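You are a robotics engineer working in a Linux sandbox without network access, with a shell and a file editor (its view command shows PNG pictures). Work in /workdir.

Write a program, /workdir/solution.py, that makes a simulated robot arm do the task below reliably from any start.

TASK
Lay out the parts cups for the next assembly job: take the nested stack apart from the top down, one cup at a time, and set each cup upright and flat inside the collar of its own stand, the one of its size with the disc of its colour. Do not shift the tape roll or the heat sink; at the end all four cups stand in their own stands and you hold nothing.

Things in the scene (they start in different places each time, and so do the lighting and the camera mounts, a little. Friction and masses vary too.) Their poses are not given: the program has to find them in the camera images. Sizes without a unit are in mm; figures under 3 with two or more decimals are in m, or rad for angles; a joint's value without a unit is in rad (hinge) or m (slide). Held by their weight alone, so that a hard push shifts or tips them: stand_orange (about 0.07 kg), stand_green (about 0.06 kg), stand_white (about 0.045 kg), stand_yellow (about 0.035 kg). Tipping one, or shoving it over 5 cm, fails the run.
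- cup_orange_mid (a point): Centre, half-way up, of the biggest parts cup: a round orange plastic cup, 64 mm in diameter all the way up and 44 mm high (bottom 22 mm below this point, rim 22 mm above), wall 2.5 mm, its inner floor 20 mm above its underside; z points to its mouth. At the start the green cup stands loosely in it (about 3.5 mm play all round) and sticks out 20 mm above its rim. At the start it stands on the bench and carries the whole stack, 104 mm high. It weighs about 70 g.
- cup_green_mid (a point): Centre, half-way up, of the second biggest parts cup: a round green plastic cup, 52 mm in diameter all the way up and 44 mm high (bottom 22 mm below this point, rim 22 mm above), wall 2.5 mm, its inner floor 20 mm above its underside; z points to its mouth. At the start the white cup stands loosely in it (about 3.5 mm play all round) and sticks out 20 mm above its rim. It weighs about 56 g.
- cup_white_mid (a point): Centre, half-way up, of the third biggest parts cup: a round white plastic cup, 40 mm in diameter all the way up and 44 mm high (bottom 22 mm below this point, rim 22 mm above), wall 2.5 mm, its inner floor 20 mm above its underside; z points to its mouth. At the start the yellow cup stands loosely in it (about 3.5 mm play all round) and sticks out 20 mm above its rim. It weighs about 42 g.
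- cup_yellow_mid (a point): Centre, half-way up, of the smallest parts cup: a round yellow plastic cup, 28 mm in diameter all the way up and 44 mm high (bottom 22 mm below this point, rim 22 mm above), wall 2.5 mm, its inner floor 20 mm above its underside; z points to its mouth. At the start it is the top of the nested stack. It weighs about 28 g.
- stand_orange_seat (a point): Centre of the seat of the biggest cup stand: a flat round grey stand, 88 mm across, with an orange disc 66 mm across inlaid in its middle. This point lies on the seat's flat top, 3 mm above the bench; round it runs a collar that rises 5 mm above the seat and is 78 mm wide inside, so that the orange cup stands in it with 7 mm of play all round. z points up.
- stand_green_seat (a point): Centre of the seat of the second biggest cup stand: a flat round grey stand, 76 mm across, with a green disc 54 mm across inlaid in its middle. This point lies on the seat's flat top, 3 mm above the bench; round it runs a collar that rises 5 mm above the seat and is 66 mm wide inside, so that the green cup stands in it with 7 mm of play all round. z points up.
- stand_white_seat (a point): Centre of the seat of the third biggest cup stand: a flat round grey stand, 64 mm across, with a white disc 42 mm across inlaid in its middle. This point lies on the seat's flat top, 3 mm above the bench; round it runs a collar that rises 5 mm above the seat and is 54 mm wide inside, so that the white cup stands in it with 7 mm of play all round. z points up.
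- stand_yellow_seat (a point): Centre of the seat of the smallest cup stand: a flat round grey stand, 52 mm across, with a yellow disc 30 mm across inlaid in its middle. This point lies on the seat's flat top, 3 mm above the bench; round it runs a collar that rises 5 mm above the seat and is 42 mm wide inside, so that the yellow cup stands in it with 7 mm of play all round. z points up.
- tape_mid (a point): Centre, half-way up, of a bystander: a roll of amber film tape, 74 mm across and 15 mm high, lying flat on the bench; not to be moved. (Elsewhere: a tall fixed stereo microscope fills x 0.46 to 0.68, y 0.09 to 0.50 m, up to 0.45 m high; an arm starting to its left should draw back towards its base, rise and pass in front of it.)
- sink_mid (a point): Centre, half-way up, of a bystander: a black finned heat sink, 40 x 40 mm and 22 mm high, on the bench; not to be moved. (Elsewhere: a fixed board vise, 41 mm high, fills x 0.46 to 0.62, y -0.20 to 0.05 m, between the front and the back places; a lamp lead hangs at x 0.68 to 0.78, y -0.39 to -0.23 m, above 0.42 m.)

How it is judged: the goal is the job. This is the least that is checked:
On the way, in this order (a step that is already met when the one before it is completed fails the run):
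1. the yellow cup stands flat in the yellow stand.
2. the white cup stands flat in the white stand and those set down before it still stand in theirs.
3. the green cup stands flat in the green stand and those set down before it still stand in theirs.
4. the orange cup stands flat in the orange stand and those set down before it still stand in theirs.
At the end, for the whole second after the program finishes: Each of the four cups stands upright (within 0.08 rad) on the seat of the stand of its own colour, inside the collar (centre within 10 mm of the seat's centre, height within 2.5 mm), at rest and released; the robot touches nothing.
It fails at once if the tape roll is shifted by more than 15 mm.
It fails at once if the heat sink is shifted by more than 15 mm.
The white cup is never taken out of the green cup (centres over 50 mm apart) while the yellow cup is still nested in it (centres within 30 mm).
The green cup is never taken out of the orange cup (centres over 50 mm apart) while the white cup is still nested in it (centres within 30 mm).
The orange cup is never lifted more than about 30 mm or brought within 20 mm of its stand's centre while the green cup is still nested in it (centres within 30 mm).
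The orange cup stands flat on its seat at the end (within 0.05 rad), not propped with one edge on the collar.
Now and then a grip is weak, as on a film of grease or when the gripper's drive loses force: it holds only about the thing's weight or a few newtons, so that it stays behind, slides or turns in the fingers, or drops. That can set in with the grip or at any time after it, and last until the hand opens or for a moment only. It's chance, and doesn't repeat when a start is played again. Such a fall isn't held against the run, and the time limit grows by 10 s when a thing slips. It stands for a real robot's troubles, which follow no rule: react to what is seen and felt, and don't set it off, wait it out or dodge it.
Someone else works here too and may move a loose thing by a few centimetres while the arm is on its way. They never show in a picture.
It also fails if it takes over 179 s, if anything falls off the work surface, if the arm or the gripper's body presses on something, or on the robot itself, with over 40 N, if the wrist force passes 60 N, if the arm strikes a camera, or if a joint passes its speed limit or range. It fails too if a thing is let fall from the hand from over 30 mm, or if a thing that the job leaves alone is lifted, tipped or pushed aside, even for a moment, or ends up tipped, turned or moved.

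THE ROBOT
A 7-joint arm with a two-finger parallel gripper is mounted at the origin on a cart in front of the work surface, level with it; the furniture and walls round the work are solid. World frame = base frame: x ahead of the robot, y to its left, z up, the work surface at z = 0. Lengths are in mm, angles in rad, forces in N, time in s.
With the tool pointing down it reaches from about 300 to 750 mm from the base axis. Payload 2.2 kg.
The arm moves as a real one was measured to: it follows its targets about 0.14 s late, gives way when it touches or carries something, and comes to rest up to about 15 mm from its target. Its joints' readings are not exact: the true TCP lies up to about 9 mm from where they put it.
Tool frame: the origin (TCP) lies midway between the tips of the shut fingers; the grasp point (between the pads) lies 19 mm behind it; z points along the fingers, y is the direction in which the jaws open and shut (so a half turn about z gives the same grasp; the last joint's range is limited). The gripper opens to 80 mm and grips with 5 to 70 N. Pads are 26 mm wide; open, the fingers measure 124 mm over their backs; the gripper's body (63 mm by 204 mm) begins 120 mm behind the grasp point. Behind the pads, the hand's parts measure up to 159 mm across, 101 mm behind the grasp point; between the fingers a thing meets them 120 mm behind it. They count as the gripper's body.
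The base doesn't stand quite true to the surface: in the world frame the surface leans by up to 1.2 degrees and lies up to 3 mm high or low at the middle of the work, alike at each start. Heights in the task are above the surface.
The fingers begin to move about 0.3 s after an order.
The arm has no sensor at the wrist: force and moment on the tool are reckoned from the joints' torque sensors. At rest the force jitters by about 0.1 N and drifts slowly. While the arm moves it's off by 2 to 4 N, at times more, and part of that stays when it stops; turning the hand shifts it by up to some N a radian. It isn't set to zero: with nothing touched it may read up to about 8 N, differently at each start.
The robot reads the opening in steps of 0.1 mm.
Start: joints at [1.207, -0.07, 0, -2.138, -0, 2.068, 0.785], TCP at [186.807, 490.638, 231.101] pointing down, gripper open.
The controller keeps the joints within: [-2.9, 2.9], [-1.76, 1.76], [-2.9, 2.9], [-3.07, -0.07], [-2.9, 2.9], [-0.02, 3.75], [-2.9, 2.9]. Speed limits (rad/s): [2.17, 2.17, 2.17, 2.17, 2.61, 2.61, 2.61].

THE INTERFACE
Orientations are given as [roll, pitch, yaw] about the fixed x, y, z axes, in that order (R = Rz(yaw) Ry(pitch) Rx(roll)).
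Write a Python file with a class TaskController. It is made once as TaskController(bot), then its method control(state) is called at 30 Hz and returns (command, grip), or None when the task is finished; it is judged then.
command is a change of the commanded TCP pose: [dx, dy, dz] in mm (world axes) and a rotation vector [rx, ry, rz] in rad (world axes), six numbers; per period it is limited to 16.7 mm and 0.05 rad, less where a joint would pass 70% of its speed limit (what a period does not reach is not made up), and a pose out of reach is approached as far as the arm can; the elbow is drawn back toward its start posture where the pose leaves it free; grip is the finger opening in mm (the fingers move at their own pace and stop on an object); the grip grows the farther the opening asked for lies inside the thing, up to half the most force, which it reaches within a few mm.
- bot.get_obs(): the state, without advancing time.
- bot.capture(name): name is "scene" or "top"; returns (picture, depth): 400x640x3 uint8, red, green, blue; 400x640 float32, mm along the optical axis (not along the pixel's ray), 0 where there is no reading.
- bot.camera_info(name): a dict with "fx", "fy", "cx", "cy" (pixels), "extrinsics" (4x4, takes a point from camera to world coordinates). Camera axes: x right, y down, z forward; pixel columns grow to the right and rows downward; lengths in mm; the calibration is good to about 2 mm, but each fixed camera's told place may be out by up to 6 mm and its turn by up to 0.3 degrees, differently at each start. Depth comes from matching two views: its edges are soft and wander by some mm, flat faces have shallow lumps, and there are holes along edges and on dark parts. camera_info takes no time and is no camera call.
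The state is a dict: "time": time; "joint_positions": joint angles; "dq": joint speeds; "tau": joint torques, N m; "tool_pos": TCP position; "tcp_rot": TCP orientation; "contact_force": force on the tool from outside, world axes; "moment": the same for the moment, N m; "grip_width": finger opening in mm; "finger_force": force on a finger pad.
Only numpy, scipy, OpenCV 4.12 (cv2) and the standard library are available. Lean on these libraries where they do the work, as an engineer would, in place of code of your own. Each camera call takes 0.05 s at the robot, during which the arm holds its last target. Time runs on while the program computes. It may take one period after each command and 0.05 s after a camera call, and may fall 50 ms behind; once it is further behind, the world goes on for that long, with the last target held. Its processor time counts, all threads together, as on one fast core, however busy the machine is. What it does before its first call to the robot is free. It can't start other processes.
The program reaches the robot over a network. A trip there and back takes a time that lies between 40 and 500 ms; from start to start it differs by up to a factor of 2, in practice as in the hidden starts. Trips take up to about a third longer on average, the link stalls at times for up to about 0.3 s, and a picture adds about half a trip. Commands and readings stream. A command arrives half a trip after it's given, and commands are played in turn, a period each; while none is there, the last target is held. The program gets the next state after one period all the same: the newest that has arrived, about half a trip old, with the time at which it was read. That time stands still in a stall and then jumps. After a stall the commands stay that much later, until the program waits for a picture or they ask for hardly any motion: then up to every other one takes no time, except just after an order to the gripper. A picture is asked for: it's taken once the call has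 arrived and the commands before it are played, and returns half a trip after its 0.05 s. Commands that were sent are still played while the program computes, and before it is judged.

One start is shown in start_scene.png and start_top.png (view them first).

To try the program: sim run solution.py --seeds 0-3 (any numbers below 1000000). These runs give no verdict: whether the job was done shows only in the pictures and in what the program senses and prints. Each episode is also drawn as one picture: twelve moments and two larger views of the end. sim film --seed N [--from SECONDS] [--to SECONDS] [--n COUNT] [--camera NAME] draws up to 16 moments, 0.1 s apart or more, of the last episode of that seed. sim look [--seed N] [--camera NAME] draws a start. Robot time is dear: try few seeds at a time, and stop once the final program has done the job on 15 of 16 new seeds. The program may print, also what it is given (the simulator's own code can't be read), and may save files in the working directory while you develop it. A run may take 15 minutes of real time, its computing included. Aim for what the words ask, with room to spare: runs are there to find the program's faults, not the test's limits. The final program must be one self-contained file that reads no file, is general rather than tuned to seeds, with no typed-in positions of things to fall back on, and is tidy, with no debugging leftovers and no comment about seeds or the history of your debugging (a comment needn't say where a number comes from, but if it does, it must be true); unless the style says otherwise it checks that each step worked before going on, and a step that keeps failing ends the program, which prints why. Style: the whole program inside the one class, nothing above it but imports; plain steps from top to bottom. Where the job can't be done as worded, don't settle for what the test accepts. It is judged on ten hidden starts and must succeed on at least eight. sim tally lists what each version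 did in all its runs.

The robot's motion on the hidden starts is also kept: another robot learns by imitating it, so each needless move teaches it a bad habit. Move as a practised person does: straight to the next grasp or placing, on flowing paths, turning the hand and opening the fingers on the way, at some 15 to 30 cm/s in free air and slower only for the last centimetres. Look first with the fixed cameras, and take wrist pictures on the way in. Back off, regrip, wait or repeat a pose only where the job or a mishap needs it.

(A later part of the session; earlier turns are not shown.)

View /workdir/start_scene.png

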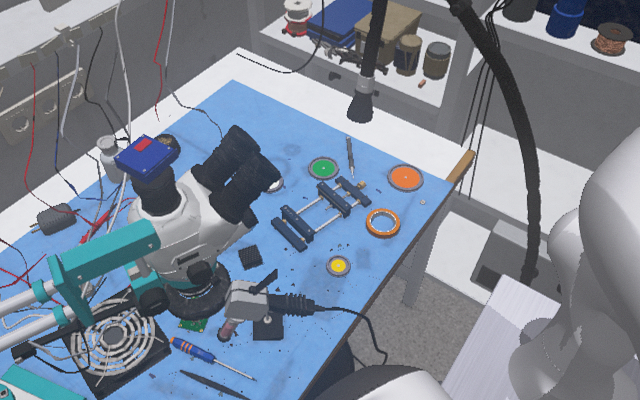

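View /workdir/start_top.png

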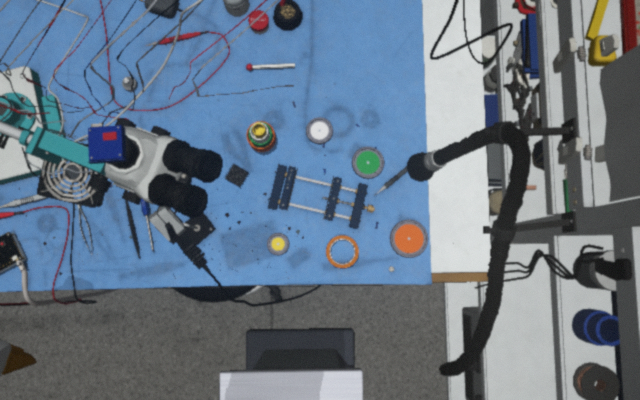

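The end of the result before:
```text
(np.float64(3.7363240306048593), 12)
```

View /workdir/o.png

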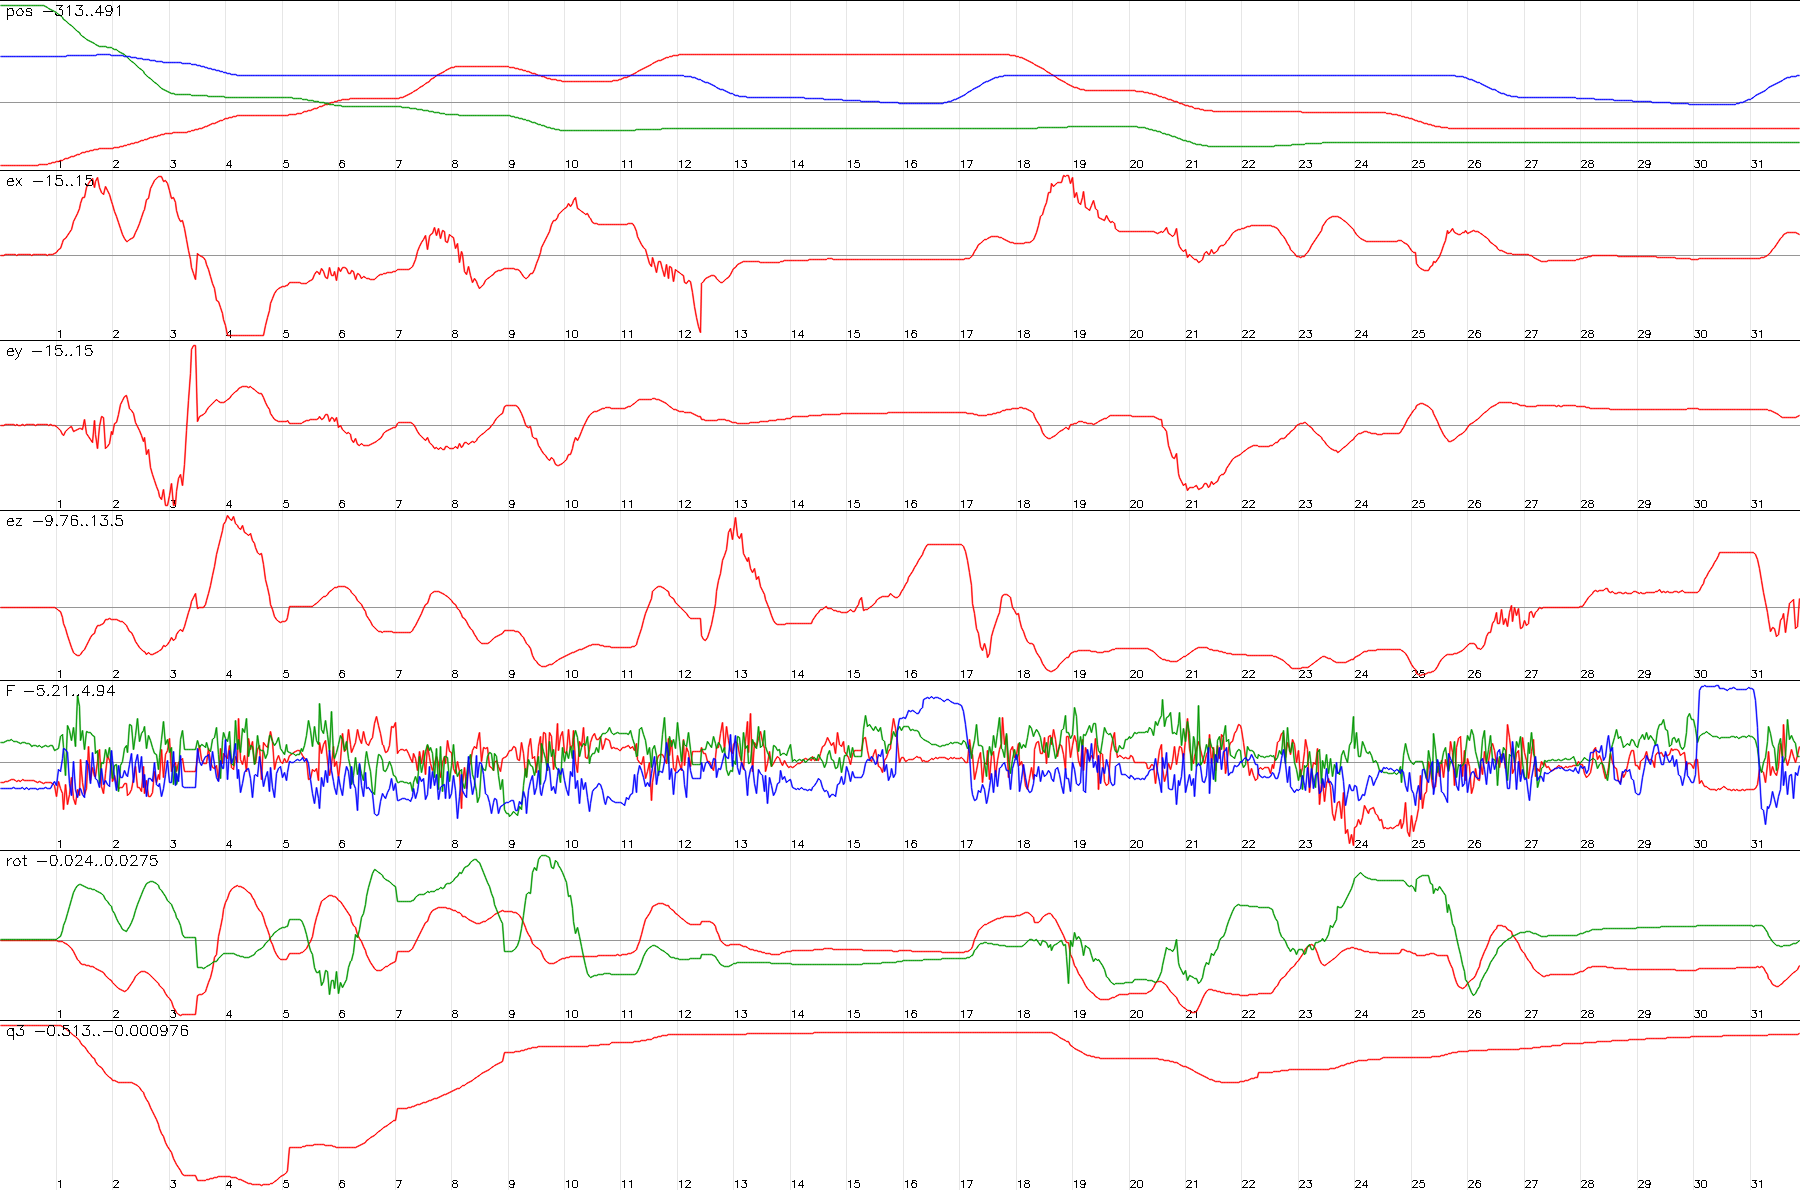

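```bash
cd /workdir; cat > solution.py <<'E'
from collections import deque
from types import SimpleNamespace

import cv2
import numpy as np
from scipy.spatial import cKDTree
from scipy.spatial.transform import Rotation


class TaskController:
    """Takes the stack of cups apart and sets each cup in its stand.

    One Kalman filter holds the errors of both cameras and of the joints, the bench plane and the
    places of the cups and stands. It is fed with outlines fitted in the pictures: cups, stands,
    the fingers (scene camera) and the dark cap on the wrist (top camera).
    A hand pose is [x, y, z, yaw, lean]; the lean is a turn about the jaws' axis. Units: mm, rad, N.
    """

    COLOURS = ("yellow", "white", "green", "orange")
    RADII = (14.0, 20.0, 26.0, 32.0)
    CUP_HEIGHT, CUP_FLOOR, SEAT, COLLAR = 44.0, 20.0, 3.0, 8.0
    HUES = {"yellow": (48, 70), "green": (105, 160), "orange": (8, 35),
            "finger": (27, 43), "blue": (190, 230)}
    CIRCLE = np.array([[np.cos(a), np.sin(a), 0.0] for a in np.arange(24) * np.pi / 12])
    UP = np.array([0.0, 0.0, 1.0, 0.0, 0.0])

    # The arm: (a, d, sign of the twist) of each link, and wrist to TCP.
    LINKS = ((0, 333, 0), (0, 0, -1), (0, 316, 1), (82.5, 0, 1), (-82.5, 384, -1), (0, 0, 1), (88, 0, 1))
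    TOOL_LENGTH = 312.3
    LAG = 12  # periods from a command to the reading that shows it
    FREE_SPEED, CARRY_SPEED, NEAR_SPEED, TOUCH_SPEED = 270.0, 220.0, 70.0, 20.0
    TRIES = 5

    # Where the unknowns lie in the filter's state.
    CAMERA = {"top": slice(0, 6), "scene": slice(6, 12)}
    DEPTH_SCALE = {"top": 12, "scene": 13}
    JOINTS, BENCH, SLIDE = slice(14, 21), slice(21, 24), slice(24, 26)
    STAND = tuple(slice(26 + 2 * i, 28 + 2 * i) for i in range(4))
    CUP = tuple(slice(34 + 2 * i, 36 + 2 * i) for i in range(4))

    def __init__(self, bot):
        self.bot = bot
        camera = [3.5] * 3 + [0.003] * 3
        spread = camera * 2 + [0.005] * 2 + [0.005] * 7 + [2, 0.012, 0.012] + [1] * 18
        self.x = np.zeros(len(spread))
        self.P = np.diag(np.square(spread))
        self.level = [self.CUP_FLOOR * (3 - i) for i in range(4)]  # each cup's underside above the bench
        self.status = ["waiting"] * 4  # or "held", "placed", "seated", "lost"
        self.cup_seen = [False] * 4
        self.stand_seen = [False] * 4
        self.grasp_joints = None
        self.views = {}
        self.opening = 80.0
        self.steering = True
        self.state = None
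        self.steps = self.job()

    def control(self, state):
        self.state = state
        try:
            next(self.steps)
        except StopIteration:
            return None
        except RuntimeError as reason:
            print("Stopped:", reason)
            return None
        return self.command(), self.opening

    # ------------------------------------------------------------------ the job

    def job(self):
        self.start_servo()
        self.survey()
        tries = [0] * 4
        while self.status != ["seated"] * 4:
            todo = [i for i in range(4) if self.status[i] not in ("placed", "seated")]
            if not todo:
                yield from self.check_last()
                continue
            i = todo[0]
            tries[i] += 1
            if tries[i] > self.TRIES:
                raise RuntimeError(f"the {self.COLOURS[i]} cup is not in its stand after {self.TRIES} tries")
            if self.status[i] == "lost":
                yield from self.find_again(i)
            pick_turn, place_turn = self.choose_turns(i)
            if not (yield from self.reach_for(i, pick_turn)):
                continue
            if not (yield from self.grasp(i, pick_turn)):
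                continue
            if not (yield from self.set_down(i, place_turn)):
                print(f"The {self.COLOURS[i]} cup slipped out of the fingers.")
                self.status[i] = "lost"
                continue
            yield from self.release(i)
        print("All four cups stand in their stands.")

    def survey(self):
        """First look: the bench, the stands, the stack and whatever is in the way."""
        top, scene = self.take("top"), self.take("scene")
        self.empty_scene = scene
        for view in (top, scene):
            self.measure_bench(view)
        for i, colour in enumerate(self.COLOURS):
            if not self.search(top, self.STAND[i], lambda x: self.stand_shape(x, i), self.SEAT):
                raise RuntimeError(f"the {colour} stand is not to be seen")
        if not self.search(top, self.CUP[0], lambda x: self.cup_shape(x, 0), self.rim(0)):
            raise RuntimeError("the stack is not to be seen")
        for i in (1, 2, 3):
            self.forget(self.CUP[i], self.x[self.CUP[0]])
        self.update(top)
        self.update(scene)
        self.map_obstacles()

    def reach_for(self, i, turn):
        """Bring the open hand over cup i; true if the cup is there and it is its turn."""
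        self.cup_seen[i] = False
        yield from self.approach(lambda: self.pick_pose(i, turn), self.grip_depth(i, turn) + 18,
                                 self.cup_ring(i), self.FREE_SPEED, self.open_width(i))
        hidden = [self.cup_ring(k) for k in range(i) if self.status[k] == "placed"]
        if not self.cup_seen[i] and self.status[i] != "lost":
            hidden.append(self.cup_ring(i))
        if hidden:
            yield from self.step_aside(np.vstack(hidden))
        return self.cup_seen[i] and all(status == "seated" for status in self.status[:i])

    def grasp(self, i, turn):
        """Lower the fingers round cup i and shut them; true if they hold it."""
        goal = self.pick_pose(i, turn)
        hover = goal + self.UP * (self.grip_depth(i, turn) + 18)
        path = self.way_down(hover, self.FREE_SPEED, [(goal + 10 * self.UP, self.NEAR_SPEED), (goal, 40.0)])
        if (yield from self.follow(path, feel_below=hover[2])) and (yield from self.settle()):
            diameter = 2 * self.RADII[i]
            self.opening, self.steering = diameter - 12, False
            yield
            self.look("top")
            yield from self.await_fingers(lambda width: width < diameter - 8 or self.state["finger_force"] > 15)
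            if abs(self.state["grip_width"] - diameter) < 2.5:
                self.status[i] = "held"
                self.grasp_joints = np.array(self.state["joint_positions"])
                self.forget(self.SLIDE, [0, 0], 1.0)
                self.steering = True
                return True
            yield from self.let_go(i)
        print(f"The fingers missed the {self.COLOURS[i]} cup.")
        self.status[i] = "lost"
        return False

    def set_down(self, i, turn):
        """Carry cup i to its stand and lower it until it is borne; false if it is lost on the way."""
        for last_try in (False, False, True):
            ring = self.stand_ring(i)
            self.stand_seen[i] = False
            yield from self.approach(lambda: self.place_pose(i, turn), 25, ring, self.CARRY_SPEED, self.opening)
            if not self.stand_seen[i] and not self.dropped():
                yield from self.step_aside(ring)
            if self.dropped():
                return False
            goal = self.place_pose(i, turn)
            path = self.way_down(goal + 25 * self.UP, self.CARRY_SPEED,
                                 [(goal + 11 * self.UP, self.NEAR_SPEED), (goal - 18 * self.UP, self.TOUCH_SPEED)])
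            yield from self.follow(path, feel_below=goal[2] + 20)
            if self.dropped():
                return False
            if self.tcp()[2] < goal[2] + 3 or last_try:
                return True
            print(f"The {self.COLOURS[i]} cup met something above its seat.")

    def release(self, i):
        base = self.held_base(self.x, i, self.hand(self.x, self.state["joint_positions"]))
        self.forget(self.CUP[i], base[:2])
        self.level[i], self.status[i] = self.SEAT, "placed"
        yield from self.let_go(i)

    def let_go(self, i):
        self.opening, self.steering = self.open_width(i), False
        yield
        self.look("top")
        yield from self.await_fingers(lambda width: width > self.opening - 10)
        if self.state["grip_width"] < self.opening - 10:
            raise RuntimeError("the fingers do not open")
        self.steering = True

    def check_last(self):
        """Lift the hand off the last cup and see that it is seated."""
        i = self.status.index("placed")
        ring = self.cup_ring(i)
        if self.scene_share(ring) > 0.8:
            yield from self.follow(self.timed([(self.ref + 60 * self.UP, self.FREE_SPEED)]))
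            yield from self.pause_and_look("scene")
        if self.status[i] == "placed":
            yield from self.step_aside(ring)
        if self.status[i] == "placed":
            self.status[i] = "lost"

    def find_again(self, i):
        """Look for a cup that is not where it should be: close by at first, then all over the bench."""
        self.opening = self.open_width(i)
        near = self.CIRCLE * 60 + [*self.ref[:2], 20]
        bench = np.array([[x, y, 20] for x in range(400, 760, 50) for y in range(-300, 120, 50)])
        for area in (near, bench):
            yield from self.step_aside(area)
            if self.recognise(i):
                return
        raise RuntimeError(f"the {self.COLOURS[i]} cup is not found standing anywhere")

    def recognise(self, i):
        view = self.views["top"]
        for level in dict.fromkeys((self.CUP_FLOOR * (3 - i), 0.0)):
            self.level[i] = level
            if self.search(view, self.CUP[i], lambda x: self.cup_shape(x, i), self.rim(i)):
                self.status[i] = "waiting"
                if level == 0 and self.off_seat(i) < 20:
                    self.level[i], self.status[i] = self.SEAT, "placed"
                self.update(view)
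                return True
        return False

    def approach(self, goal, height, ring, speed, opening):
        """Travel to `height` above goal(), stopping for a look where the target `ring` is last in view."""
        path = self.timed(self.route(self.ref, goal() + height * self.UP, speed, opening)[0])
        share = self.scene_share(ring)
        if share < 0.7:
            in_view = np.flatnonzero(self.top_share(path[::2], ring) > 0.85)
            stop = path[2 * in_view[-1]] if len(in_view) else self.ref
            if np.linalg.norm(stop[:2] - self.ref[:2]) > 60:
                yield from self.follow(self.timed(self.route(self.ref, stop, speed, opening)[0]), opening)
                yield from self.pause_and_look("top", "scene")
            else:
                self.update(self.views["top"])
            self.opening = opening
            if share < 0.25 or self.dropped():
                return
            path = self.timed(self.route(self.ref, goal() + height * self.UP, speed, opening)[0])
        yield from self.follow(path, opening)
        yield from self.pause_and_look("scene")
        if "placed" in self.status or "seated" not in self.status and "held" not in self.status:
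            self.look("top")

    def step_aside(self, points):
        """Move the arm by as little as lets the top camera see the points, and look."""
        poses = np.array([[x, y, max(self.ref[2], 130), self.ref[3], lean] for x in range(280, 700, 40)
                          for y in range(-240, 200, 40) for lean in (0, self.ref[4])], float)
        poses = poses[np.hypot(poses[:, 0], poses[:, 1]) > 340]
        cost = (np.linalg.norm(poses[:, :2] - self.ref[:2], axis=1) + 30 * self.intrusion(poses, self.opening)
                + 3000 * (1 - self.top_share(poses, points)))
        way = self.route(self.ref, poses[cost.argmin()], self.CARRY_SPEED, self.opening)[0]
        yield from self.follow(self.timed(way))
        yield from self.pause_and_look("top", "scene")

    # ------------------------------------------------------------------ grasps and routes

    def rim(self, i):
        return self.level[i] + self.CUP_HEIGHT

    def open_width(self, i):
        return min(2 * self.RADII[i] + 28, 80.0)

    def held(self):
        return self.status.index("held") if "held" in self.status else None

    def dropped(self):
        return self.held() is not None and self.state["grip_width"] < 2 * self.RADII[self.held()] - 5

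    def off_seat(self, i):
        return np.linalg.norm(self.x[self.CUP[i]] - self.x[self.STAND[i]])

    def grip_depth(self, i, turn):
        """How far the tips go below the rim: the pads' low corners stay above the next cup's rim."""
        return (16.0 if self.level[i] >= self.CUP_FLOOR else 27.0) - 13 * abs(np.sin(turn[1]))

    def pick_pose(self, i, turn):
        return np.r_[self.on_bench(self.x, self.x[self.CUP[i]], self.rim(i) - self.grip_depth(i, turn)), turn]

    def place_pose(self, i, turn):
        seat = self.on_bench(self.x, self.x[self.STAND[i]], self.SEAT)
        if self.status[i] != "held":
            return np.r_[seat + [0, 0, self.CUP_HEIGHT - self.grip_depth(i, turn)], turn]
        hand = np.eye(4)
        hand[:3, :3] = self.rotation(np.r_[seat, turn]).as_matrix()
        return np.r_[seat - self.held_base(self.x, i, hand), turn]

    def choose_turns(self, i):
        """Yaw and lean at the cup and at its stand: clear of everything, well seen, little turning."""
        yaws = np.radians(np.arange(-60, 166, 15))
        leans = np.radians([0, -9, -15, -21, 9, 15, 21])
        opening = self.open_width(i)
        eye = self.views["scene"].info["extrinsics"][:2, 3]
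        costs = []
        for pose_of in (self.pick_pose, self.place_pose):
            poses = np.array([pose_of(i, (yaw, lean)) for lean in leans for yaw in yaws])
            hover = poses + 30 * self.UP
            sight = np.arctan2(*(poses[0, :2] - eye)[::-1])
            cost = (0.3 * np.maximum(self.intrusion(poses, opening, i), self.intrusion(hover, opening, i))
                    + 0.8 * np.sin(poses[:, 3] - sight) ** 2 + 1.5 * abs(poses[:, 4]))
            for k in range(i):
                ring = self.cup_ring(k)
                if pose_of == self.pick_pose and self.status[k] == "placed" and self.scene_share(ring) < 0.7:
                    cost += 1.5 * (self.top_share(hover, ring) < 0.85)
            costs.append(cost.reshape(len(leans), len(yaws)))
        total = (costs[0][:, :, None] + 0.5 * abs(yaws - self.ref[3])[:, None]
                 + costs[1][:, None, :] + 0.5 * abs(yaws[:, None] - yaws))
        best_cost, best = np.inf, None
        for flat in np.argsort(total, axis=None)[:12]:
            lean, first, second = np.unravel_index(flat, total.shape)
            cost = total[lean, first, second]
            if cost >= best_cost:
                break
            turns = (yaws[first], leans[lean]), (yaws[second], leans[lean])
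            pick, place = self.pick_pose(i, turns[0]) + 35 * self.UP, self.place_pose(i, turns[1]) + 25 * self.UP
            cost += self.route(self.ref, pick, 1, opening, i)[1] + self.route(pick, place, 1, opening, i)[1]
            if cost < best_cost:
                best_cost, best = cost, turns
        return best

    def route(self, start, goal, speed, opening, ignore=None):
        """Waypoints of a low arc from start to goal that clears everything, and the cost of its detour."""
        way = []
        if start[1] > 200:  # left of the microscope: draw back and pass in front of it
            way = [(np.r_[xyz, start[3] + share * (goal[3] - start[3]), 0], speed)
                   for xyz, share in (([270, 300, 245], 0.1), ([325, 150, 235], 0.3), ([365, 50, 200], 0.5))]
            start = way[-1][0]
        held = self.held()
        ignore = held if held is not None else ignore
        hang = 34.0 if held is not None else 4.0
        span = goal[:2] - start[:2]
        length = np.linalg.norm(span) + 1e-6
        u = np.linspace(0, 1, max(int(length / 20), 2) + 1)
        best = None
        for bow, rise in ((0, 0), (0, 35), (35, 0), (-35, 0), (35, 35), (-35, 35), (70, 35), (-70, 35), (0, 80)):
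            poses = start + u[:, None] * (goal - start)
            poses[:, :2] += np.sin(np.pi * u)[:, None] * bow * np.array([-span[1], span[0]]) / length
            floor = self.skyline(poses[:, :2], opening / 2 + 22, ignore) + hang + 20
            floor[-1] = goal[2]
            floor[0] = max(floor[0], start[2])
            poses[:, 2] = self.taut(u, floor) + rise * np.sin(np.pi * u)
            intrusion = self.intrusion(poses[1:-1], opening, ignore).max()
            cost = 0.3 * intrusion + 0.005 * np.hypot(bow, rise)
            if best is None or cost < best[1]:
                best = poses, cost
            if intrusion < 1:
                break
        return way + [(pose, speed) for pose in best[0]], best[1]

    @staticmethod
    def taut(u, floor):
        """A string pulled tight over the heights `floor`."""
        tops = []
        for k in range(len(u)):
            while len(tops) > 1 and floor[tops[-1]] <= np.interp(u[tops[-1]], u[[tops[-2], k]], floor[[tops[-2], k]]):
                tops.pop()
            tops.append(k)
        return np.interp(u, u[tops], floor[tops])

    def way_down(self, hover, speed, descent):
        """One flowing path from wherever the hand is, through the hover pose, into the descent."""
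        if np.linalg.norm(hover[:2] - self.ref[:2]) > 12:
            way = self.route(self.ref, hover + 8 * self.UP, speed, self.opening)[0]
            return self.timed(way + [(hover - 8 * self.UP, 35.0)] + descent)
        return self.timed([(hover - 6 * self.UP, 40.0)] + descent)

    def skyline(self, places, radius, ignore):
        """Height of the low things within `radius` of each place."""
        heights = np.array([self.low_points[near, 2].max(initial=22.0)
                            for near in self.low_tree.query_ball_point(places, radius)])
        for i in range(4):
            if i != ignore and self.status[i] != "lost":
                near = np.linalg.norm(places - self.x[self.CUP[i]], axis=1) < radius + self.RADII[i]
                heights[near] = np.maximum(heights[near], self.rim(i))
        return heights + self.bench_height(self.x, places.T)

    def spheres(self, poses, opening):
        """The hand, wrist and forearm at each pose as spheres: centres and radii."""
        turn = self.rotation(poses).as_matrix()
        axis = turn[:, :, 2]
        hand = [(side * (opening / 2 + out), back, radius) for side in (-1, 1)
                for out, back, radius in ((3, 10, 11), (12, 40, 17), (20, 80, 20), (22, 115, 22))]
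        hand += [(y, back, 34) for y in (-72, -25, 25, 72) for back in (165, 195)]
        hand += [(0, back, 45) for back in (245, 295, 350)]
        hand = np.array(hand)
        centres = poses[:, None, :3] + hand[:, :1] * turn[:, None, :, 1] - hand[:, 1:2] * axis[:, None]
        top = poses[:, :3] - self.TOOL_LENGTH * axis
        forearm = top * [1, 1, 0]
        for _ in range(3):
            across = np.cross(forearm, axis)
            across /= np.linalg.norm(across, axis=1, keepdims=True)
            wrist = top - 88 * np.cross(axis, across)
            out, up = np.hypot(wrist[:, 0], wrist[:, 1]), wrist[:, 2] - 333
            far = np.hypot(out, up)
            bend = np.arccos(np.clip((far ** 2 + 392.8 ** 2 - 326.6 ** 2) / (2 * far * 392.8), -1, 1))
            slope = np.arctan2(up, out) - bend - 0.212
            forearm = np.c_[wrist[:, :2] * (np.cos(slope) / out)[:, None], np.sin(slope)]
        arm = np.array([(0, 0, 52), (45, 0, 50), (85, 0, 50), (95, 70, 36), (85, 140, 38),
                        (45, 215, 58), (0, 290, 64), (0, 380, 70)])
        arm_centres = wrist[:, None] + arm[:, :1] * across[:, None] - arm[:, 1:2] * forearm[:, None]
        return np.concatenate([centres, arm_centres], axis=1), np.r_[hand[:, 2], arm[:, 2]]

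    def intrusion(self, poses, opening, ignore=None):
        """How far the robot at each pose comes inside the margin kept round the obstacles."""
        centres, radii = self.spheres(poses, opening)
        keep = radii + np.where(radii > 30, 22, 8)
        gap = self.obstacles.query(centres, distance_upper_bound=keep.max())[0]
        for i in range(4):
            if i != ignore and self.status[i] in ("placed", "seated"):
                aside = np.linalg.norm(centres[..., :2] - self.x[self.CUP[i]], axis=-1) - self.RADII[i]
                gap = np.minimum(gap, np.hypot(aside.clip(0), (centres[..., 2] - self.rim(i)).clip(0)))
        return (keep - gap).clip(0).max(axis=1)

    def top_share(self, poses, points):
        """The share of the points that the arm, at each pose, leaves in the top camera's view."""
        eye = self.views["top"].info["extrinsics"][:3, 3]
        centres, radii = self.spheres(poses, self.opening)
        rays = (points - eye) / np.linalg.norm(points - eye, axis=1, keepdims=True)
        centres = centres - eye
        miss = np.square(centres).sum(-1)[..., None] - np.square(centres @ rays.T)
        return (miss > np.square(radii + 6)[:, None]).all(axis=1).mean(axis=1)

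    def scene_share(self, points):
        """The share of the points that the furniture leaves in the scene camera's view."""
        pixels, depth = self.project(self.x, self.empty_scene, points)
        return np.mean(self.sample(self.empty_scene.front, pixels) > depth - 130)

    def cup_ring(self, i):
        return self.CIRCLE[::2] * self.RADII[i] + self.on_bench(self.x, self.x[self.CUP[i]], self.rim(i))

    def stand_ring(self, i):
        return self.CIRCLE[::2] * (self.RADII[i] + 12) + self.on_bench(self.x, self.x[self.STAND[i]], self.SEAT)

    # ------------------------------------------------------------------ moving

    def start_servo(self):
        self.ref = np.r_[self.state["tool_pos"], self.state["tcp_rot"][2], 0.0]
        self.sent = self.ref.copy()
        self.trim = np.zeros(3)
        self.history = deque([(self.ref[:3], self.ref[:3])] * (self.LAG + 6), maxlen=self.LAG + 6)
        self.read_at = self.state["time"]
        self.force_level = np.array(self.state["contact_force"], float)

    def command(self):
        """The step to the reference pose, trimmed for the offset the arm shows along its quiet axes."""
        if self.steering and self.state["time"] > self.read_at:
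            tcp = self.tcp()
            quiet = 1 / (1 + (np.ptp([ref for ref, _ in self.history], axis=0) / 6) ** 4)
            wanted = quiet * self.history[-self.LAG][1] + (1 - quiet) * self.state["tool_pos"] - tcp
            self.trim += 0.1 * (wanted.clip(-22, 22) - self.trim)
        self.read_at = self.state["time"]
        target = self.ref + np.r_[self.trim, 0, 0]
        step = np.r_[target[:3] - self.sent[:3], (self.rotation(target) * self.rotation(self.sent).inv()).as_rotvec()]
        self.sent = target
        self.history.append((self.ref[:3].copy(), target[:3]))
        return step

    def timed(self, way):
        """One pose per period along (pose, speed) waypoints, with the corners rounded."""
        poses = np.array([self.ref] + [pose for pose, _ in way])
        steps = np.diff(poses, axis=0)
        seconds = np.maximum(np.linalg.norm(steps[:, :3], axis=1) / [speed for _, speed in way],
                             np.hypot(steps[:, 3], 1.5 * steps[:, 4]) / 1.1)
        times = np.r_[0, np.cumsum(seconds + 1e-6)] * 30
        window = np.hanning(15)[1:-1]
        ticks = np.arange(1 - len(window), times[-1] + len(window))
        return np.array([np.convolve(np.interp(ticks, times, column), window / window.sum(), "valid")
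                         for column in poses.T]).T

    def follow(self, path, opening=None, feel_below=-np.inf):
        """Play a path; false if the cup is dropped or, below `feel_below`, the hand is stopped."""
        start, heights, lift = self.ref.copy(), deque(maxlen=5), []
        for pose in path:
            if self.dropped():
                return False
            force = np.array(self.state["contact_force"])
            self.force_level += 0.03 * (force - self.force_level)
            if np.linalg.norm(force - self.force_level) > 22:
                raise RuntimeError("the arm ran into something")
            if self.state["time"] > self.read_at:
                heights.append(self.tcp()[2])
                lift.append(force[2])
            if len(heights) == 5 and heights[-1] < feel_below:
                pressed = np.mean(lift[-3:]) - np.median(lift[-45:])
                stalled = np.ptp(heights) < 0.4 and self.history[-self.LAG][0][2] < heights[-1] - 2
                if pressed > 7 or stalled and pressed > 1.5:
                    self.ref[2] = heights[-1] - 2
                    return False
            if opening is not None and np.linalg.norm(pose[:3] - start[:3]) > 40:
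                self.opening = opening
            self.ref = pose.copy()
            yield
        return True

    def settle(self):
        """Wait until the hand has arrived; false if something holds it up."""
        for _ in range(60):
            error = self.tcp() - self.ref[:3]
            if np.linalg.norm(error[:2]) < 2 and -1.5 < error[2] < 2.5:
                return True
            if self.state["contact_force"][2] - self.force_level[2] > 7:
                return False
            yield
        return np.linalg.norm(error) < 5

    def await_fingers(self, done):
        for _ in range(60):
            if done(self.state["grip_width"]):
                return
            yield

    def pause_and_look(self, *cameras):
        for _ in range(5):
            if self.dropped():
                return
            yield
        self.look(*cameras)

    # ------------------------------------------------------------------ geometry

    @staticmethod
    def rotation(pose):
        return Rotation.from_euler("xyz", np.stack([np.pi + 0 * pose[..., 0], pose[..., 4], pose[..., 3]], -1))

    def link(self, x, joints, count):
        """Frame of link number `count`, with the joints' errors taken out."""
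        frame = np.eye(4)
        for (a, d, twist), angle in zip(self.LINKS[:count], joints + x[self.JOINTS]):
            c, s, flat = np.cos(angle), np.sin(angle), 1 - abs(twist)
            frame = frame @ np.array([[c, -s, 0, a], [s * flat, c * flat, -twist, -d * twist],
                                      [s * twist, c * twist, flat, d * flat], [0, 0, 0, 1]])
        return frame

    def hand(self, x, joints):
        r = np.sqrt(0.5)
        return self.link(x, joints, 7) @ [[r, r, 0, 0], [-r, r, 0, 0], [0, 0, 1, self.TOOL_LENGTH], [0, 0, 0, 1]]

    def tcp(self):
        return self.hand(self.x, self.state["joint_positions"])[:3, 3]

    def bench_height(self, x, place):
        height, slope_x, slope_y = x[self.BENCH]
        return height + slope_x * (place[0] - 550) + slope_y * (place[1] + 100)

    def on_bench(self, x, place, height):
        return np.array([place[0], place[1], self.bench_height(x, place) + height])

    def held_base(self, x, i, hand):
        """Middle of the held cup's underside: as it stood at the grasp, but centred between the jaws."""
        grasp = self.hand(x, self.grasp_joints)
        base = self.on_bench(x, x[self.CUP[i]], self.level[i])
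        local = (base - grasp[:3, 3]) @ grasp[:3, :3] * [1, 0, 1] + np.insert(x[self.SLIDE], 1, 0)
        return hand[:3, 3] + hand[:3, :3] @ local

    def camera_pose(self, x, view):
        error, told = x[self.CAMERA[view.name]], view.info["extrinsics"]
        return cv2.Rodrigues(error[3:])[0] @ told[:3, :3], told[:3, 3] + error[:3]

    def project(self, x, view, points):
        turn, eye = self.camera_pose(x, view)
        local, info = (points - eye) @ turn, view.info
        return local[..., :2] / local[..., 2:] * [info["fx"], info["fy"]] + [info["cx"], info["cy"]], local[..., 2]

    def unproject(self, x, view, pixels, depth):
        turn, eye = self.camera_pose(x, view)
        rays = (pixels - [view.info["cx"], view.info["cy"]]) / [view.info["fx"], view.info["fy"]]
        depth = depth * (1 + x[self.DEPTH_SCALE[view.name]])
        return np.c_[rays * depth[:, None], depth] @ turn.T + eye

    # A shape is a list of convex parts, each (points, colour).

    def cylinder(self, base, radius, height):
        return np.vstack([self.CIRCLE * radius, self.CIRCLE * radius + [0, 0, height]]) + base

    def stand_shape(self, x, i):
        base = self.on_bench(x, x[self.STAND[i]], 0)
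        return [(self.cylinder(base, self.RADII[i] + 12, self.COLLAR), "grey"),
                (self.CIRCLE * (self.RADII[i] + 1) + base + [0, 0, self.SEAT], self.COLOURS[i])]

    def cup_shape(self, x, i):
        sunk = 19.0 if self.level[i] >= self.CUP_FLOOR else 0.0
        base = self.on_bench(x, x[self.CUP[i]], self.level[i] + sunk)
        return [(self.cylinder(base, self.RADII[i], self.CUP_HEIGHT - sunk), self.COLOURS[i])]

    def held_shape(self, x, i, view):
        base = self.held_base(x, i, self.hand(x, view.joints))
        return [(self.cylinder(base, self.RADII[i], self.CUP_HEIGHT), self.COLOURS[i])]

    def finger_shape(self, x, view):
        hand = self.hand(x, view.joints)
        finger = np.array([[edge, view.width / 2 + back, -up] for edge in (-12.8, 12.8)
                           for up, thickness in ((0.4, 2.1), (20.4, 13.5), (45.4, 24.2), (70.4, 32.8))
                           for back in (0, thickness)])
        return [(finger * [1, side, 1] @ hand[:3, :3].T + hand[:3, 3], "finger") for side in (-1, 1)]

    def cap_shape(self, x, view):
        link = self.link(x, view.joints, 6)
        cap = self.CIRCLE[:, :2] @ [[34.4, -7.6, 0], [0, 0, 33.6]] + [87.6, 71.5, 1.4]
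        return [(cap @ link[:3, :3].T + link[:3, 3], "dark")]

    # ------------------------------------------------------------------ seeing

    def take(self, name):
        picture, depth = self.bot.capture(name)
        self.state = self.bot.get_obs()
        self.history.extend([self.history[-1]] * 8)
        rgb = picture.astype(np.float32) / 255
        front = cv2.erode(np.where(depth > 0, depth, 9999).astype(np.float32), np.ones((5, 5)))
        front[front > 9000] = 0
        view = SimpleNamespace(name=name, info=self.bot.camera_info(name), rgb=rgb, depth=depth, front=front,
                               hsv=cv2.cvtColor(rgb, cv2.COLOR_RGB2HSV), tints={},
                               joints=np.array(self.state["joint_positions"]), width=self.state["grip_width"],
                               blur=30 * np.linalg.norm(self.state["dq"][:6]))
        self.views[name] = view
        return view

    def look(self, *cameras):
        for name in cameras:
            view = self.take(name)
            self.P[self.JOINTS, self.JOINTS] += np.eye(7) * 0.0003 ** 2
            self.see_robot(view)
            self.update(view)

    def see_robot(self, view):
        i = self.held()
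        if view.name == "top":
            self.observe(view, lambda x: self.cap_shape(x, view), [], noise=0.4 + view.blur)
            return
        cup = [] if i is None else self.held_shape(self.x, i, view)
        self.observe(view, lambda x: self.finger_shape(x, view), cup, noise=0.4 + view.blur)
        if cup and not self.dropped():
            self.observe(view, lambda x: self.held_shape(x, i, view), self.finger_shape(self.x, view),
                         noise=0.6 + view.blur, movable=self.SLIDE, reach=10)

    def update(self, view):
        """Measure the stands and the uncovered cups in a view, and judge the cups set down."""
        cover = self.finger_shape(self.x, view)
        if self.held() is not None:
            cover += self.held_shape(self.x, self.held(), view)
        on_top = self.status.index("waiting") if "waiting" in self.status else None
        for i in range(4):
            if self.status[i] == "seated":
                continue
            cup = []
            if i == on_top or self.status[i] == "placed":
                found = self.observe(view, lambda x: self.cup_shape(x, i), cover, noise=0.6,
                                     movable=self.CUP[i], height=self.rim(i))
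                self.cup_seen[i] |= bool(found)
                cup = self.cup_shape(self.x, i)
                if found is False and view.name == "top":
                    self.status[i] = "lost"
                if found and self.level[i] >= self.CUP_FLOOR:
                    for k in range(i + 1, 4):
                        self.forget(self.CUP[k], self.x[self.CUP[i]])
            parts = 1 if self.status[i] == "placed" else 2
            stand_found = self.observe(view, lambda x: self.stand_shape(x, i)[:parts], cover + cup,
                                       noise=0.35, movable=self.STAND[i])
            self.stand_seen[i] |= bool(stand_found)
            if self.status[i] == "placed" and found and stand_found:
                self.status[i] = "seated" if self.off_seat(i) < 8 else "waiting"

    def observe(self, view, shape, cover, noise, movable=None, reach=26, height=None):
        """Fit a shape's outline and feed the filter: true if found, false if absent, None if hidden."""
        parts = self.outlines(view, shape(self.x), cover)
        pixel = lambda x: self.project(x, view, shape(x)[0][0].mean(axis=0))[0]
        shift, score, visible = self.match(parts, 9 if movable is None else 3)
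        if score < 0.7 and movable is not None:
            wide = self.match(parts, reach)
            if wide[1] > max(score + 0.15, 0.65) and wide[2] > 0.4:
                shift, score, visible = wide[0], wide[1], wide[2]
        if visible < 0.25:
            return None
        if score < 0.45 or height is not None and not self.rises(view, shape(self.x), shift, height):
            return False if visible > 0.85 else None
        shift, spread = self.refine(view, parts, shift)
        spread += np.eye(2) * noise ** 2
        slope = self.jacobian(pixel)
        if shift @ np.linalg.solve(slope @ self.P @ slope.T + spread, shift) > 16:
            if movable is None:
                return None
            self.forget(movable, self.x[movable])
        self.correct(shift, slope, spread)
        return True

    def search(self, view, unknown, shape, height):
        """Look all over the work area for a shape of about that height; put its place in the state."""
        self.forget(unknown, [550, -100])
        parts = self.outlines(view, shape(self.x), [], slack=150)
        middle, depth = self.project(self.x, view, shape(self.x)[0][0].mean(axis=0))
        shifts = np.stack(np.meshgrid(np.arange(-110, 111, 2), np.arange(-100, 101, 2)), -1).reshape(-1, 2)
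        shifts = shifts[self.sample(cv2.dilate(self.tint(view, shape(self.x)[-1][1]), np.ones((5, 5))),
                                    middle + shifts) > 0.3]
        scores = self.contrast(parts, shifts)[0]
        for _ in range(8):
            if not scores.size or scores.max() < 0.25:
                break
            shift = shifts[scores.argmax()]
            scores[np.linalg.norm(shifts - shift, axis=1) < 8] = 0
            self.x[unknown] = self.unproject(self.x, view, (middle + shift)[None], np.array([depth]))[0, :2]
            shift, score, visible = self.match(self.outlines(view, shape(self.x), []), 5)
            if score > 0.6 and visible > 0.6 and self.rises(view, shape(self.x), shift, height):
                here, far = self.project(self.x, view, shape(self.x)[0][0].mean(axis=0))
                ends = self.unproject(self.x, view, np.array([here, here + shift]), np.array([far, far]))
                self.x[unknown] += (ends[1] - ends[0])[:2]
                return True
        return False

    def rises(self, view, shape, shift, height):
        """Whether the top camera's depth inside an outline suits a thing of that height."""
        if view.name != "top":
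            return True
        points = shape[0][0]
        pixels = self.project(self.x, view, 0.6 * points + 0.4 * points.mean(axis=0))[0] + shift
        depth = self.sample(view.depth, pixels)
        if not depth.any():
            return False
        found = self.unproject(self.x, view, pixels[depth > 0], depth[depth > 0])
        return -30 < np.median(found[:, 2] - self.bench_height(self.x, found.T)) - height < 16

    def tint(self, view, colour):
        """How much each pixel is of that colour, 0 to 1, in light or shade."""
        if colour not in view.tints:
            hue, saturation, value = cv2.split(view.hsv)
            ramp = lambda image, zero, one: np.clip((image - zero) / (one - zero), 0, 1)
            if colour in self.HUES:
                low, high = self.HUES[colour]
                tint = (ramp(hue, low - 6, low) * ramp(hue, high + 6, high)
                        * ramp(saturation, 0.2, 0.45) * ramp(value, 0.05, 0.12))
            else:
                shade = {"white": lambda: ramp(np.log(value + 0.01), -1.4, -0.1),
                         "grey": lambda: ramp(value, 0.08, 0.16), "dark": lambda: ramp(value, 0.45, 0.3)}
                tint = ramp(saturation, 0.35, 0.15) * shade[colour]()
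            view.tints[colour] = tint
        return view.tints[colour]

    @staticmethod
    def sample(image, pixels):
        pixels = np.rint(pixels).astype(int)
        return image[pixels[..., 1].clip(0, image.shape[0] - 1), pixels[..., 0].clip(0, image.shape[1] - 1)]

    def outlines(self, view, shape, cover, slack=70):
        """For each part: its tint image (NaN where something is in front), outline points and normals."""
        hull = lambda points: cv2.convexHull(self.project(self.x, view, points)[0].astype(np.float32))[:, 0]
        hidden = (view.front < self.project(self.x, view, shape[0][0])[1].min() - slack).astype(np.uint8)
        for points, _ in cover:
            cv2.fillConvexPoly(hidden, np.rint(hull(points)).astype(np.int32), 1)
        parts = []
        for points, colour in shape:
            corners = hull(points).astype(float)
            sides = np.roll(corners, -1, axis=0) - corners
            lengths = np.linalg.norm(sides, axis=1)
            starts = np.r_[0, lengths.cumsum()]
            along = (np.arange(40) + 0.5) / 40 * starts[-1]
            k = np.searchsorted(starts, along) - 1
            tangents = sides[k] / lengths[k, None]
            parts.append((np.where(hidden, np.float32(np.nan), self.tint(view, colour)),
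                          corners[k] + tangents * (along - starts[k])[:, None], tangents[:, ::-1] * [1, -1]))
        return parts

    def contrast(self, parts, shifts):
        """For each shift: how well the colours end at the outlines, and the share of them in view."""
        steps = np.hstack([self.sample(tint, points - 1.5 * normals + shifts[:, None])
                           - self.sample(tint, points + 1.5 * normals + shifts[:, None])
                           for tint, points, normals in parts])
        seen = np.isfinite(steps)
        steps = np.where(seen, 0.85 * (3 * steps).clip(-1, 1) + 0.15 * steps, 0)
        return steps.sum(axis=1) / (seen.sum(axis=1) + 0.08 * seen.shape[1]), seen.mean(axis=1)

    def match(self, parts, reach):
        offsets = np.arange(-reach, reach + 1)
        shifts = np.stack(np.meshgrid(offsets, offsets), -1).reshape(-1, 2)
        scores, visible = self.contrast(parts, shifts)
        best = scores.argmax()
        return shifts[best].astype(float), scores[best], visible[best]

    def refine(self, view, parts, shift):
        """The shift of the outlines to a fraction of a pixel, with its covariance."""
        normals = np.vstack([part[2] for part in parts])
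        for _ in range(3):
            offsets, weights = [], []
            for tint, points, outward in parts:
                lines = (points + shift)[:, None] + np.linspace(-2.25, 2.25, 10)[:, None] * outward[:, None]
                colours = cv2.remap(view.rgb, lines.astype(np.float32), None, cv2.INTER_LINEAR)
                step = (colours[:, 0] - colours[:, -1])[:, None]
                inside = ((colours - colours[:, -1:]) * step).sum(-1) / (np.square(step).sum(-1) + 1e-6)
                offsets.append(0.5 * (inside.clip(0, 1).sum(axis=1) - 5))
                ends = self.sample(tint, lines[:, [1, -2]])
                weights.append(np.nan_to_num(3 * (ends[:, 0] - ends[:, 1])).clip(0, 1))
            offsets = np.concatenate(offsets)
            weights = np.concatenate(weights) / (1 + offsets ** 2)
            spread = np.linalg.inv(normals.T @ (normals * weights[:, None]) + 0.05 * np.eye(2))
            shift = shift + spread @ normals.T @ (weights * offsets)
        return shift, spread

    def cloud(self, view, wanted):
        """World points of the wanted pixels whose depth is sound, and those pixels."""
        smooth = cv2.morphologyEx(view.depth, cv2.MORPH_GRADIENT, np.ones((3, 3))) < 45
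        rows, columns = np.nonzero(wanted & smooth & (view.depth > 0))
        pixels = np.c_[columns, rows]
        return self.unproject(self.x, view, pixels, cv2.medianBlur(view.depth, 3)[rows, columns]), pixels

    def measure_bench(self, view):
        """Fit a plane to the blue mat and tie three points of it to the bench in the state."""
        points, _ = self.cloud(view, self.tint(view, "blue") > 0.9)
        points = points[(abs(points - [570, -100, 0]) < [220, 250, 30]).all(axis=1)][::3]
        if len(points) < 300:
            raise RuntimeError(f"the {view.name} camera does not see the bench")
        terms, near = np.c_[points[:, :2], np.ones(len(points))], slice(None)
        for _ in range(3):
            plane = np.linalg.lstsq(terms[near], points[near, 2], rcond=None)[0]
            near = abs(terms @ plane - points[:, 2]) < 8
        probes = np.array([[x, y, plane @ [x, y, 1]] for x, y in ((400, 50), (400, -250), (750, -100))])
        pixels, depth = self.project(self.x, view, probes)
        depth = depth / (1 + self.x[self.DEPTH_SCALE[view.name]])

        def height(x):
            found = self.unproject(x, view, pixels, depth)
            return found[:, 2] - self.bench_height(x, found.T)

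        self.correct(-height(self.x), self.jacobian(height), np.eye(3) * 1.5 ** 2)

    def map_obstacles(self):
        """Everything that stands on or hangs over the bench, except the stack."""
        points = np.vstack([self.cloud(view, view.depth < 1600)[0] for view in self.views.values()])
        lamp_lead = np.mgrid[680:781:20, -390:-229:20, 420:601:20].reshape(3, -1).T
        points = np.vstack([points, lamp_lead])
        height = points[:, 2] - self.bench_height(self.x, points.T)
        stack = (np.linalg.norm(points[:, :2] - self.x[self.CUP[0]], axis=1) < 52) & (height < 125)
        robot = (points[:, 0] < 330) & (points[:, 1] > -300)
        points = points[(height > 14) & ~stack & ~robot & (abs(points - [500, -100, 300]) < [400, 450, 330]).all(axis=1)]
        points = points[np.unique((points // 7).astype(int) @ [1, 1000, 1000000], return_index=True)[1]]
        self.obstacles = cKDTree(points)
        self.low_points = points[points[:, 2] < 65]
        self.low_tree = cKDTree(self.low_points[:, :2])

    # ------------------------------------------------------------------ the filter

    def jacobian(self, function):
        here = function(self.x)
        return np.array([(function(self.x + step) - here) / 1e-5 for step in np.eye(len(self.x)) * 1e-5]).T

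    def correct(self, innovation, slope, spread):
        gain = self.P @ slope.T @ np.linalg.inv(slope @ self.P @ slope.T + spread)
        self.x = self.x + gain @ innovation
        kept = np.eye(len(self.x)) - gain @ slope
        self.P = kept @ self.P @ kept.T + gain @ spread @ gain.T

    def forget(self, unknown, guess, spread=30.0):
        self.x[unknown] = guess
        self.P[unknown, :] = 0
        self.P[:, unknown] = 0
        self.P[unknown, unknown] = np.eye(2) * spread ** 2
E
cat > devtail.py <<'E'

import pickle as _pk, os as _os, time as _tm
np.set_printoptions(suppress=True,precision=1,linewidth=170)
_Base=TaskController
class TaskController(_Base):
    def __init__(s,bot):
        super().__init__(bot); s._log=[]; s._shots=[]; s._txt=[]; s._obs=[]
        for n in ('reach_for','grasp','set_down','release','step_aside','find_again','check_last','let_go'):
            def w(*a,_f=getattr(s,n),_n=n):
                r=yield from _f(*a)
                s._p(_n,[x for x in a if isinstance(x,int)],r,'tcp',s.tcp(),'ref',s.ref[:3],np.degrees(s.ref[3:]),'w',round(s.state['grip_width'],1),round(s.state['finger_force']),''.join(x[0] for x in s.status),*(['dz %.1f'%(s.tcp()[2]-s.place_pose(*a)[2]),'dxy',(s.tcp()-s.place_pose(*a)[:3])[:2],'slide',s.x[s.SLIDE]] if _n=='set_down' else []))
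                return r
            setattr(s,n,w)
    def _p(s,*a): s._txt.append('%.1f '%s.state['time']+' '.join(str(x) for x in a))
    def take(s,n):
        v=super().take(n); v.k=len(s._shots); s._shots.append((n,(v.rgb*255).round().astype('u1'),v.depth,v.info,s.state)); return v
    def match(s,p,r):
        o=super().match(p,r); s._m.append(np.r_[o[0],o[1]*100,o[2]*100].round().astype(int).tolist()); return o
    _m=[]
    def observe(s,view,shape,cover,noise,movable=None,**k):
        s._m=[]; x0=s.x.copy(); r=super().observe(view,shape,cover,noise,movable,**k)
        sh=shape(s.x); nm='robot' if movable is None else 'slide' if movable==s.SLIDE else ('stand' if movable in s.STAND else 'cup')
        d=(s.x-x0)[movable] if movable else np.zeros(2)
        s._obs.append((view.k,s.state['time'],nm,sh[-1][1],r,s._m,d,[s.project(s.x,view,p)[0] for p,c in sh]))
        if np.linalg.norm(d)>7 or r is False: s._p('   !!',view.name,view.k,nm,sh[-1][1],r,s._m,d)
        return r
    def control(s,st):
        t=_tm.process_time(); old=list(s.status)
        try: o=super().control(st)
        except Exception:
            import traceback; s._p(traceback.format_exc()); o=None
        t=_tm.process_time()-t
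        for i in range(4):
            if old[i]=='placed' and s.status[i]!='placed': s._p('   verdict',i,s.status[i],s.x[s.CUP[i]]-s.x[s.STAND[i]])
        s._log.append((s.state,s.ref.copy(),s.tcp(),s.trim.copy(),s.opening,t))
        if o is None:
            f='r/%d_%d.pkl'%(_tm.time()%100000,_os.getpid())
            print(f,'dq',s.x[s.JOINTS]*1e3,'bench',s.x[s.BENCH]*[1,1e3,1e3],'cpu>.1:',[round(l[5],2) for l in s._log if l[5]>.15]); print('\n'.join(s._txt))
            _pk.dump(dict(log=s._log,shots=s._shots,obs=s._obs,x=s.x,pts=getattr(s,'obstacles',None) and s.obstacles.data),open(f,'wb'))
        return o
E
mkdir -p r; cat > off.py <<'E'
import pickle,glob,numpy as np,time
from solution import TaskController as T
np.set_printoptions(suppress=True,precision=1,linewidth=170)
class B:
    def __init__(s,D): s.D=D
    def capture(s,n): return s.D[n][0]
    def camera_info(s,n): return s.D[n+'_i']
    def get_obs(s): return s.D['st']
for f in sorted(glob.glob('d/*.pkl')):
    D=pickle.load(open(f,'rb'));c=T(B(D));c.state=D['st'];c.start_servo();t=time.time();c.survey();print(f,time.time()-t,c.x[26:36],c.x[21:24]*[1,1e3,1e3],c.status,len(c.obstacles.data))
    for i in range(4):
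        t=time.time();a,b=c.choose_turns(i);P=np.array([c.pick_pose(i,a),c.place_pose(i,b)])
        print('  ',i,np.degrees(a),np.degrees(b),P[:,:3].ravel(),c.intrusion(P,c.open_width(i),i),'route %.2f %.2f'%(c.route(c.ref,P[0]+35*c.UP,1,60,i)[1],c.route(P[0],P[1]+25*c.UP,1,60,i)[1]),'%.2f %.2f'%(c.scene_share(c.cup_ring(i)),c.scene_share(c.stand_ring(i))),'t %.2f'%(time.time()-t))
        c.ref=P[1];c.status=['seated' if s=='placed' else s for s in c.status];c.status[i]='placed';c.level[i]=3;c.x[c.CUP[i]]=c.x[c.STAND[i]]
E
OMP_NUM_THREADS=1 python3 off.py
```

```text
d/p0_880.pkl 0.796558141708374 [ 679.5   61.7  441.4 -256.8  690.5  -76.   438.9   37.9  610.8 -170.1] [-0.  11.3  1.4] ['waiting', 'waiting', 'waiting', 'waiting'] 12833
   0 [75. 21.] [-30.  21.] [ 610.8 -170.1   93.2  679.5   61.7   37.3] [0. 0.] route 0.00 0.00 1.00 0.00 t 0.08
   1 [-60.   0.] [-60.   0.] [ 610.6 -169.6   68.6  441.4 -256.8   29.5] [0. 0.] route 0.00 0.00 1.00 1.00 t 0.08
   2 [-60.   0.] [-60.   0.] [ 610.6 -169.6   48.6  690.5  -76.    32.6] [0. 0.] route 0.00 0.00 1.00 0.50 t 0.07
   3 [-60.   0.] [-60.   0.] [ 610.6 -169.6   17.6  438.9   37.9   18.9] [0. 0.] route 0.00 0.00 1.00 1.00 t 0.08
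d/p1_881.pkl 0.5347654819488525 [ 614.  -181.8  446.2 -260.1  433.7   19.3  695.8  -82.   676.5   55.5] [ 0.4 13.7 -6.5] ['waiting', 'waiting', 'waiting', 'waiting'] 12365
   0 [150.  -9.] [90. -9.] [ 676.5   55.5   91.1  614.  -181.8   34.8] [0.7 0. ] route 0.18 0.18 0.00 1.00 t 0.13
   1 [135. -15.] [150. -15.] [ 675.9   52.    72.5  446.2 -260.1   34.4] [0. 0.] route 0.18 0.00 0.00 1.00 t 0.10
   2 [135. -15.] [135. -15.] [675.9  52.   52.5 433.7  19.3  32.4] [0. 0.] route 0.00 0.18 0.00 1.00 t 0.08
   3 [135. -21.] [135. -21.] [675.9  52.   22.8 695.8 -82.   26.9] [0. 0.] route 0.18 0.00 0.17 0.50 t 0.06
d/p2_879.pkl 0.771775484085083 [ 460.7 -255.   689.5  -69.1  615.3 -176.1  687.9   64.   436.2   25.4] [-0.9 13.1 -0.1] ['waiting', 'waiting', 'waiting', 'waiting'] 12898
   0 [105.   0.] [105.   0.] [ 436.2   25.4   85.5  460.7 -255.    28.9] [0. 0.] route 0.00 0.00 1.00 1.00 t 0.04
   1 [120.   0.] [120.   0.] [436.3  25.7  65.5 689.5 -69.1  31.9] [0. 0.] route 0.00 0.00 1.00 0.50 t 0.05
   2 [120.   0.] [120.   0.] [ 436.3   25.7   45.5  615.3 -176.1   30.9] [0. 0.] route 0.00 0.00 1.00 1.00 t 0.06
   3 [120. -21.] [120. -21.] [436.3  25.7  19.2 687.9  64.   25.5] [0. 0.] route 0.00 0.00 1.00 0.25 t 0.05
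d/p3_877.pkl 0.7701883316040039 [ 687.7   63.6  439.8   22.3  690.1  -67.9  617.7 -188.8  455.9 -260.2] [-0.   9.4 -2.2] ['waiting', 'waiting', 'waiting', 'waiting'] 12374
   0 [75. 21.] [-45.  21.] [ 455.9 -260.2   92.1  687.7   63.6   36.6] [0. 0.] route 0.00 0.00 1.00 0.00 t 0.06
   1 [-45.   0.] [-45.   0.] [ 456.2 -260.4   67.5  439.8   22.3   29.7] [0. 0.] route 0.00 0.00 1.00 1.00 t 0.06
   2 [-45.   0.] [-45.   0.] [ 456.2 -260.4   47.5  690.1  -67.9   32.2] [0. 0.] route 0.00 0.00 1.00 0.58 t 0.06
   3 [-60.   0.] [-60.   0.] [ 456.2 -260.4   16.5  617.7 -188.8   20.8] [0. 0.] route 0.00 0.00 1.00 1.00 t 0.07
d/p4_916.pkl 0.8835122585296631 [ 443.2   26.2  693.3  -74.   609.6 -176.1  682.6   55.   454.4 -251. ] [-0.7 10.3 -4.8] ['waiting', 'waiting', 'waiting', 'waiting'] 13046
   0 [105.   0.] [105.   0.] [ 454.4 -251.    87.   443.2   26.2   28.6] [0. 0.] route 0.00 0.00 1.00 1.00 t 0.05
   1 [105.   0.] [120.   0.] [ 455.  -251.5   67.1  693.3  -74.    31.7] [0. 0.] route 0.00 0.00 1.00 0.17 t 0.05
   2 [120.   0.] [120.   0.] [ 455.  -251.5   47.1  609.6 -176.1   31.3] [0. 0.] route 0.00 0.00 1.00 1.00 t 0.06
   3 [105.  21.] [-45.  21.] [ 455.  -251.5   20.7  682.6   55.    24.6] [0. 0.] route 0.00 0.00 1.00 0.00 t 0.06
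d/p5_919.pkl 0.8797974586486816 [ 615.1 -174.3  446.2   29.8  679.2   54.6  449.  -261.6  683.1  -63. ] [-0.9  9.1 -7.1] ['waiting', 'waiting', 'waiting', 'waiting'] 12867
   0 [120.   0.] [120.   0.] [ 683.1  -63.    88.1  615.1 -174.3   31.3] [0. 0.] route 0.00 0.00 0.42 1.00 t 0.05
   1 [120.   0.] [120.   0.] [683.4 -62.6  68.1 446.2  29.8  28.3] [0. 0.] route 0.00 0.00 0.33 1.00 t 0.05
   2 [135. -21.] [135. -21.] [683.4 -62.6  52.8 679.2  54.6  34.9] [0. 0.] route 0.00 0.00 0.17 0.08 t 0.05
   3 [135.   0.] [135.   0.] [ 683.4  -62.6   17.1  449.  -261.6   19.4] [0. 0.] route 0.00 0.00 0.25 1.00 t 0.06
```

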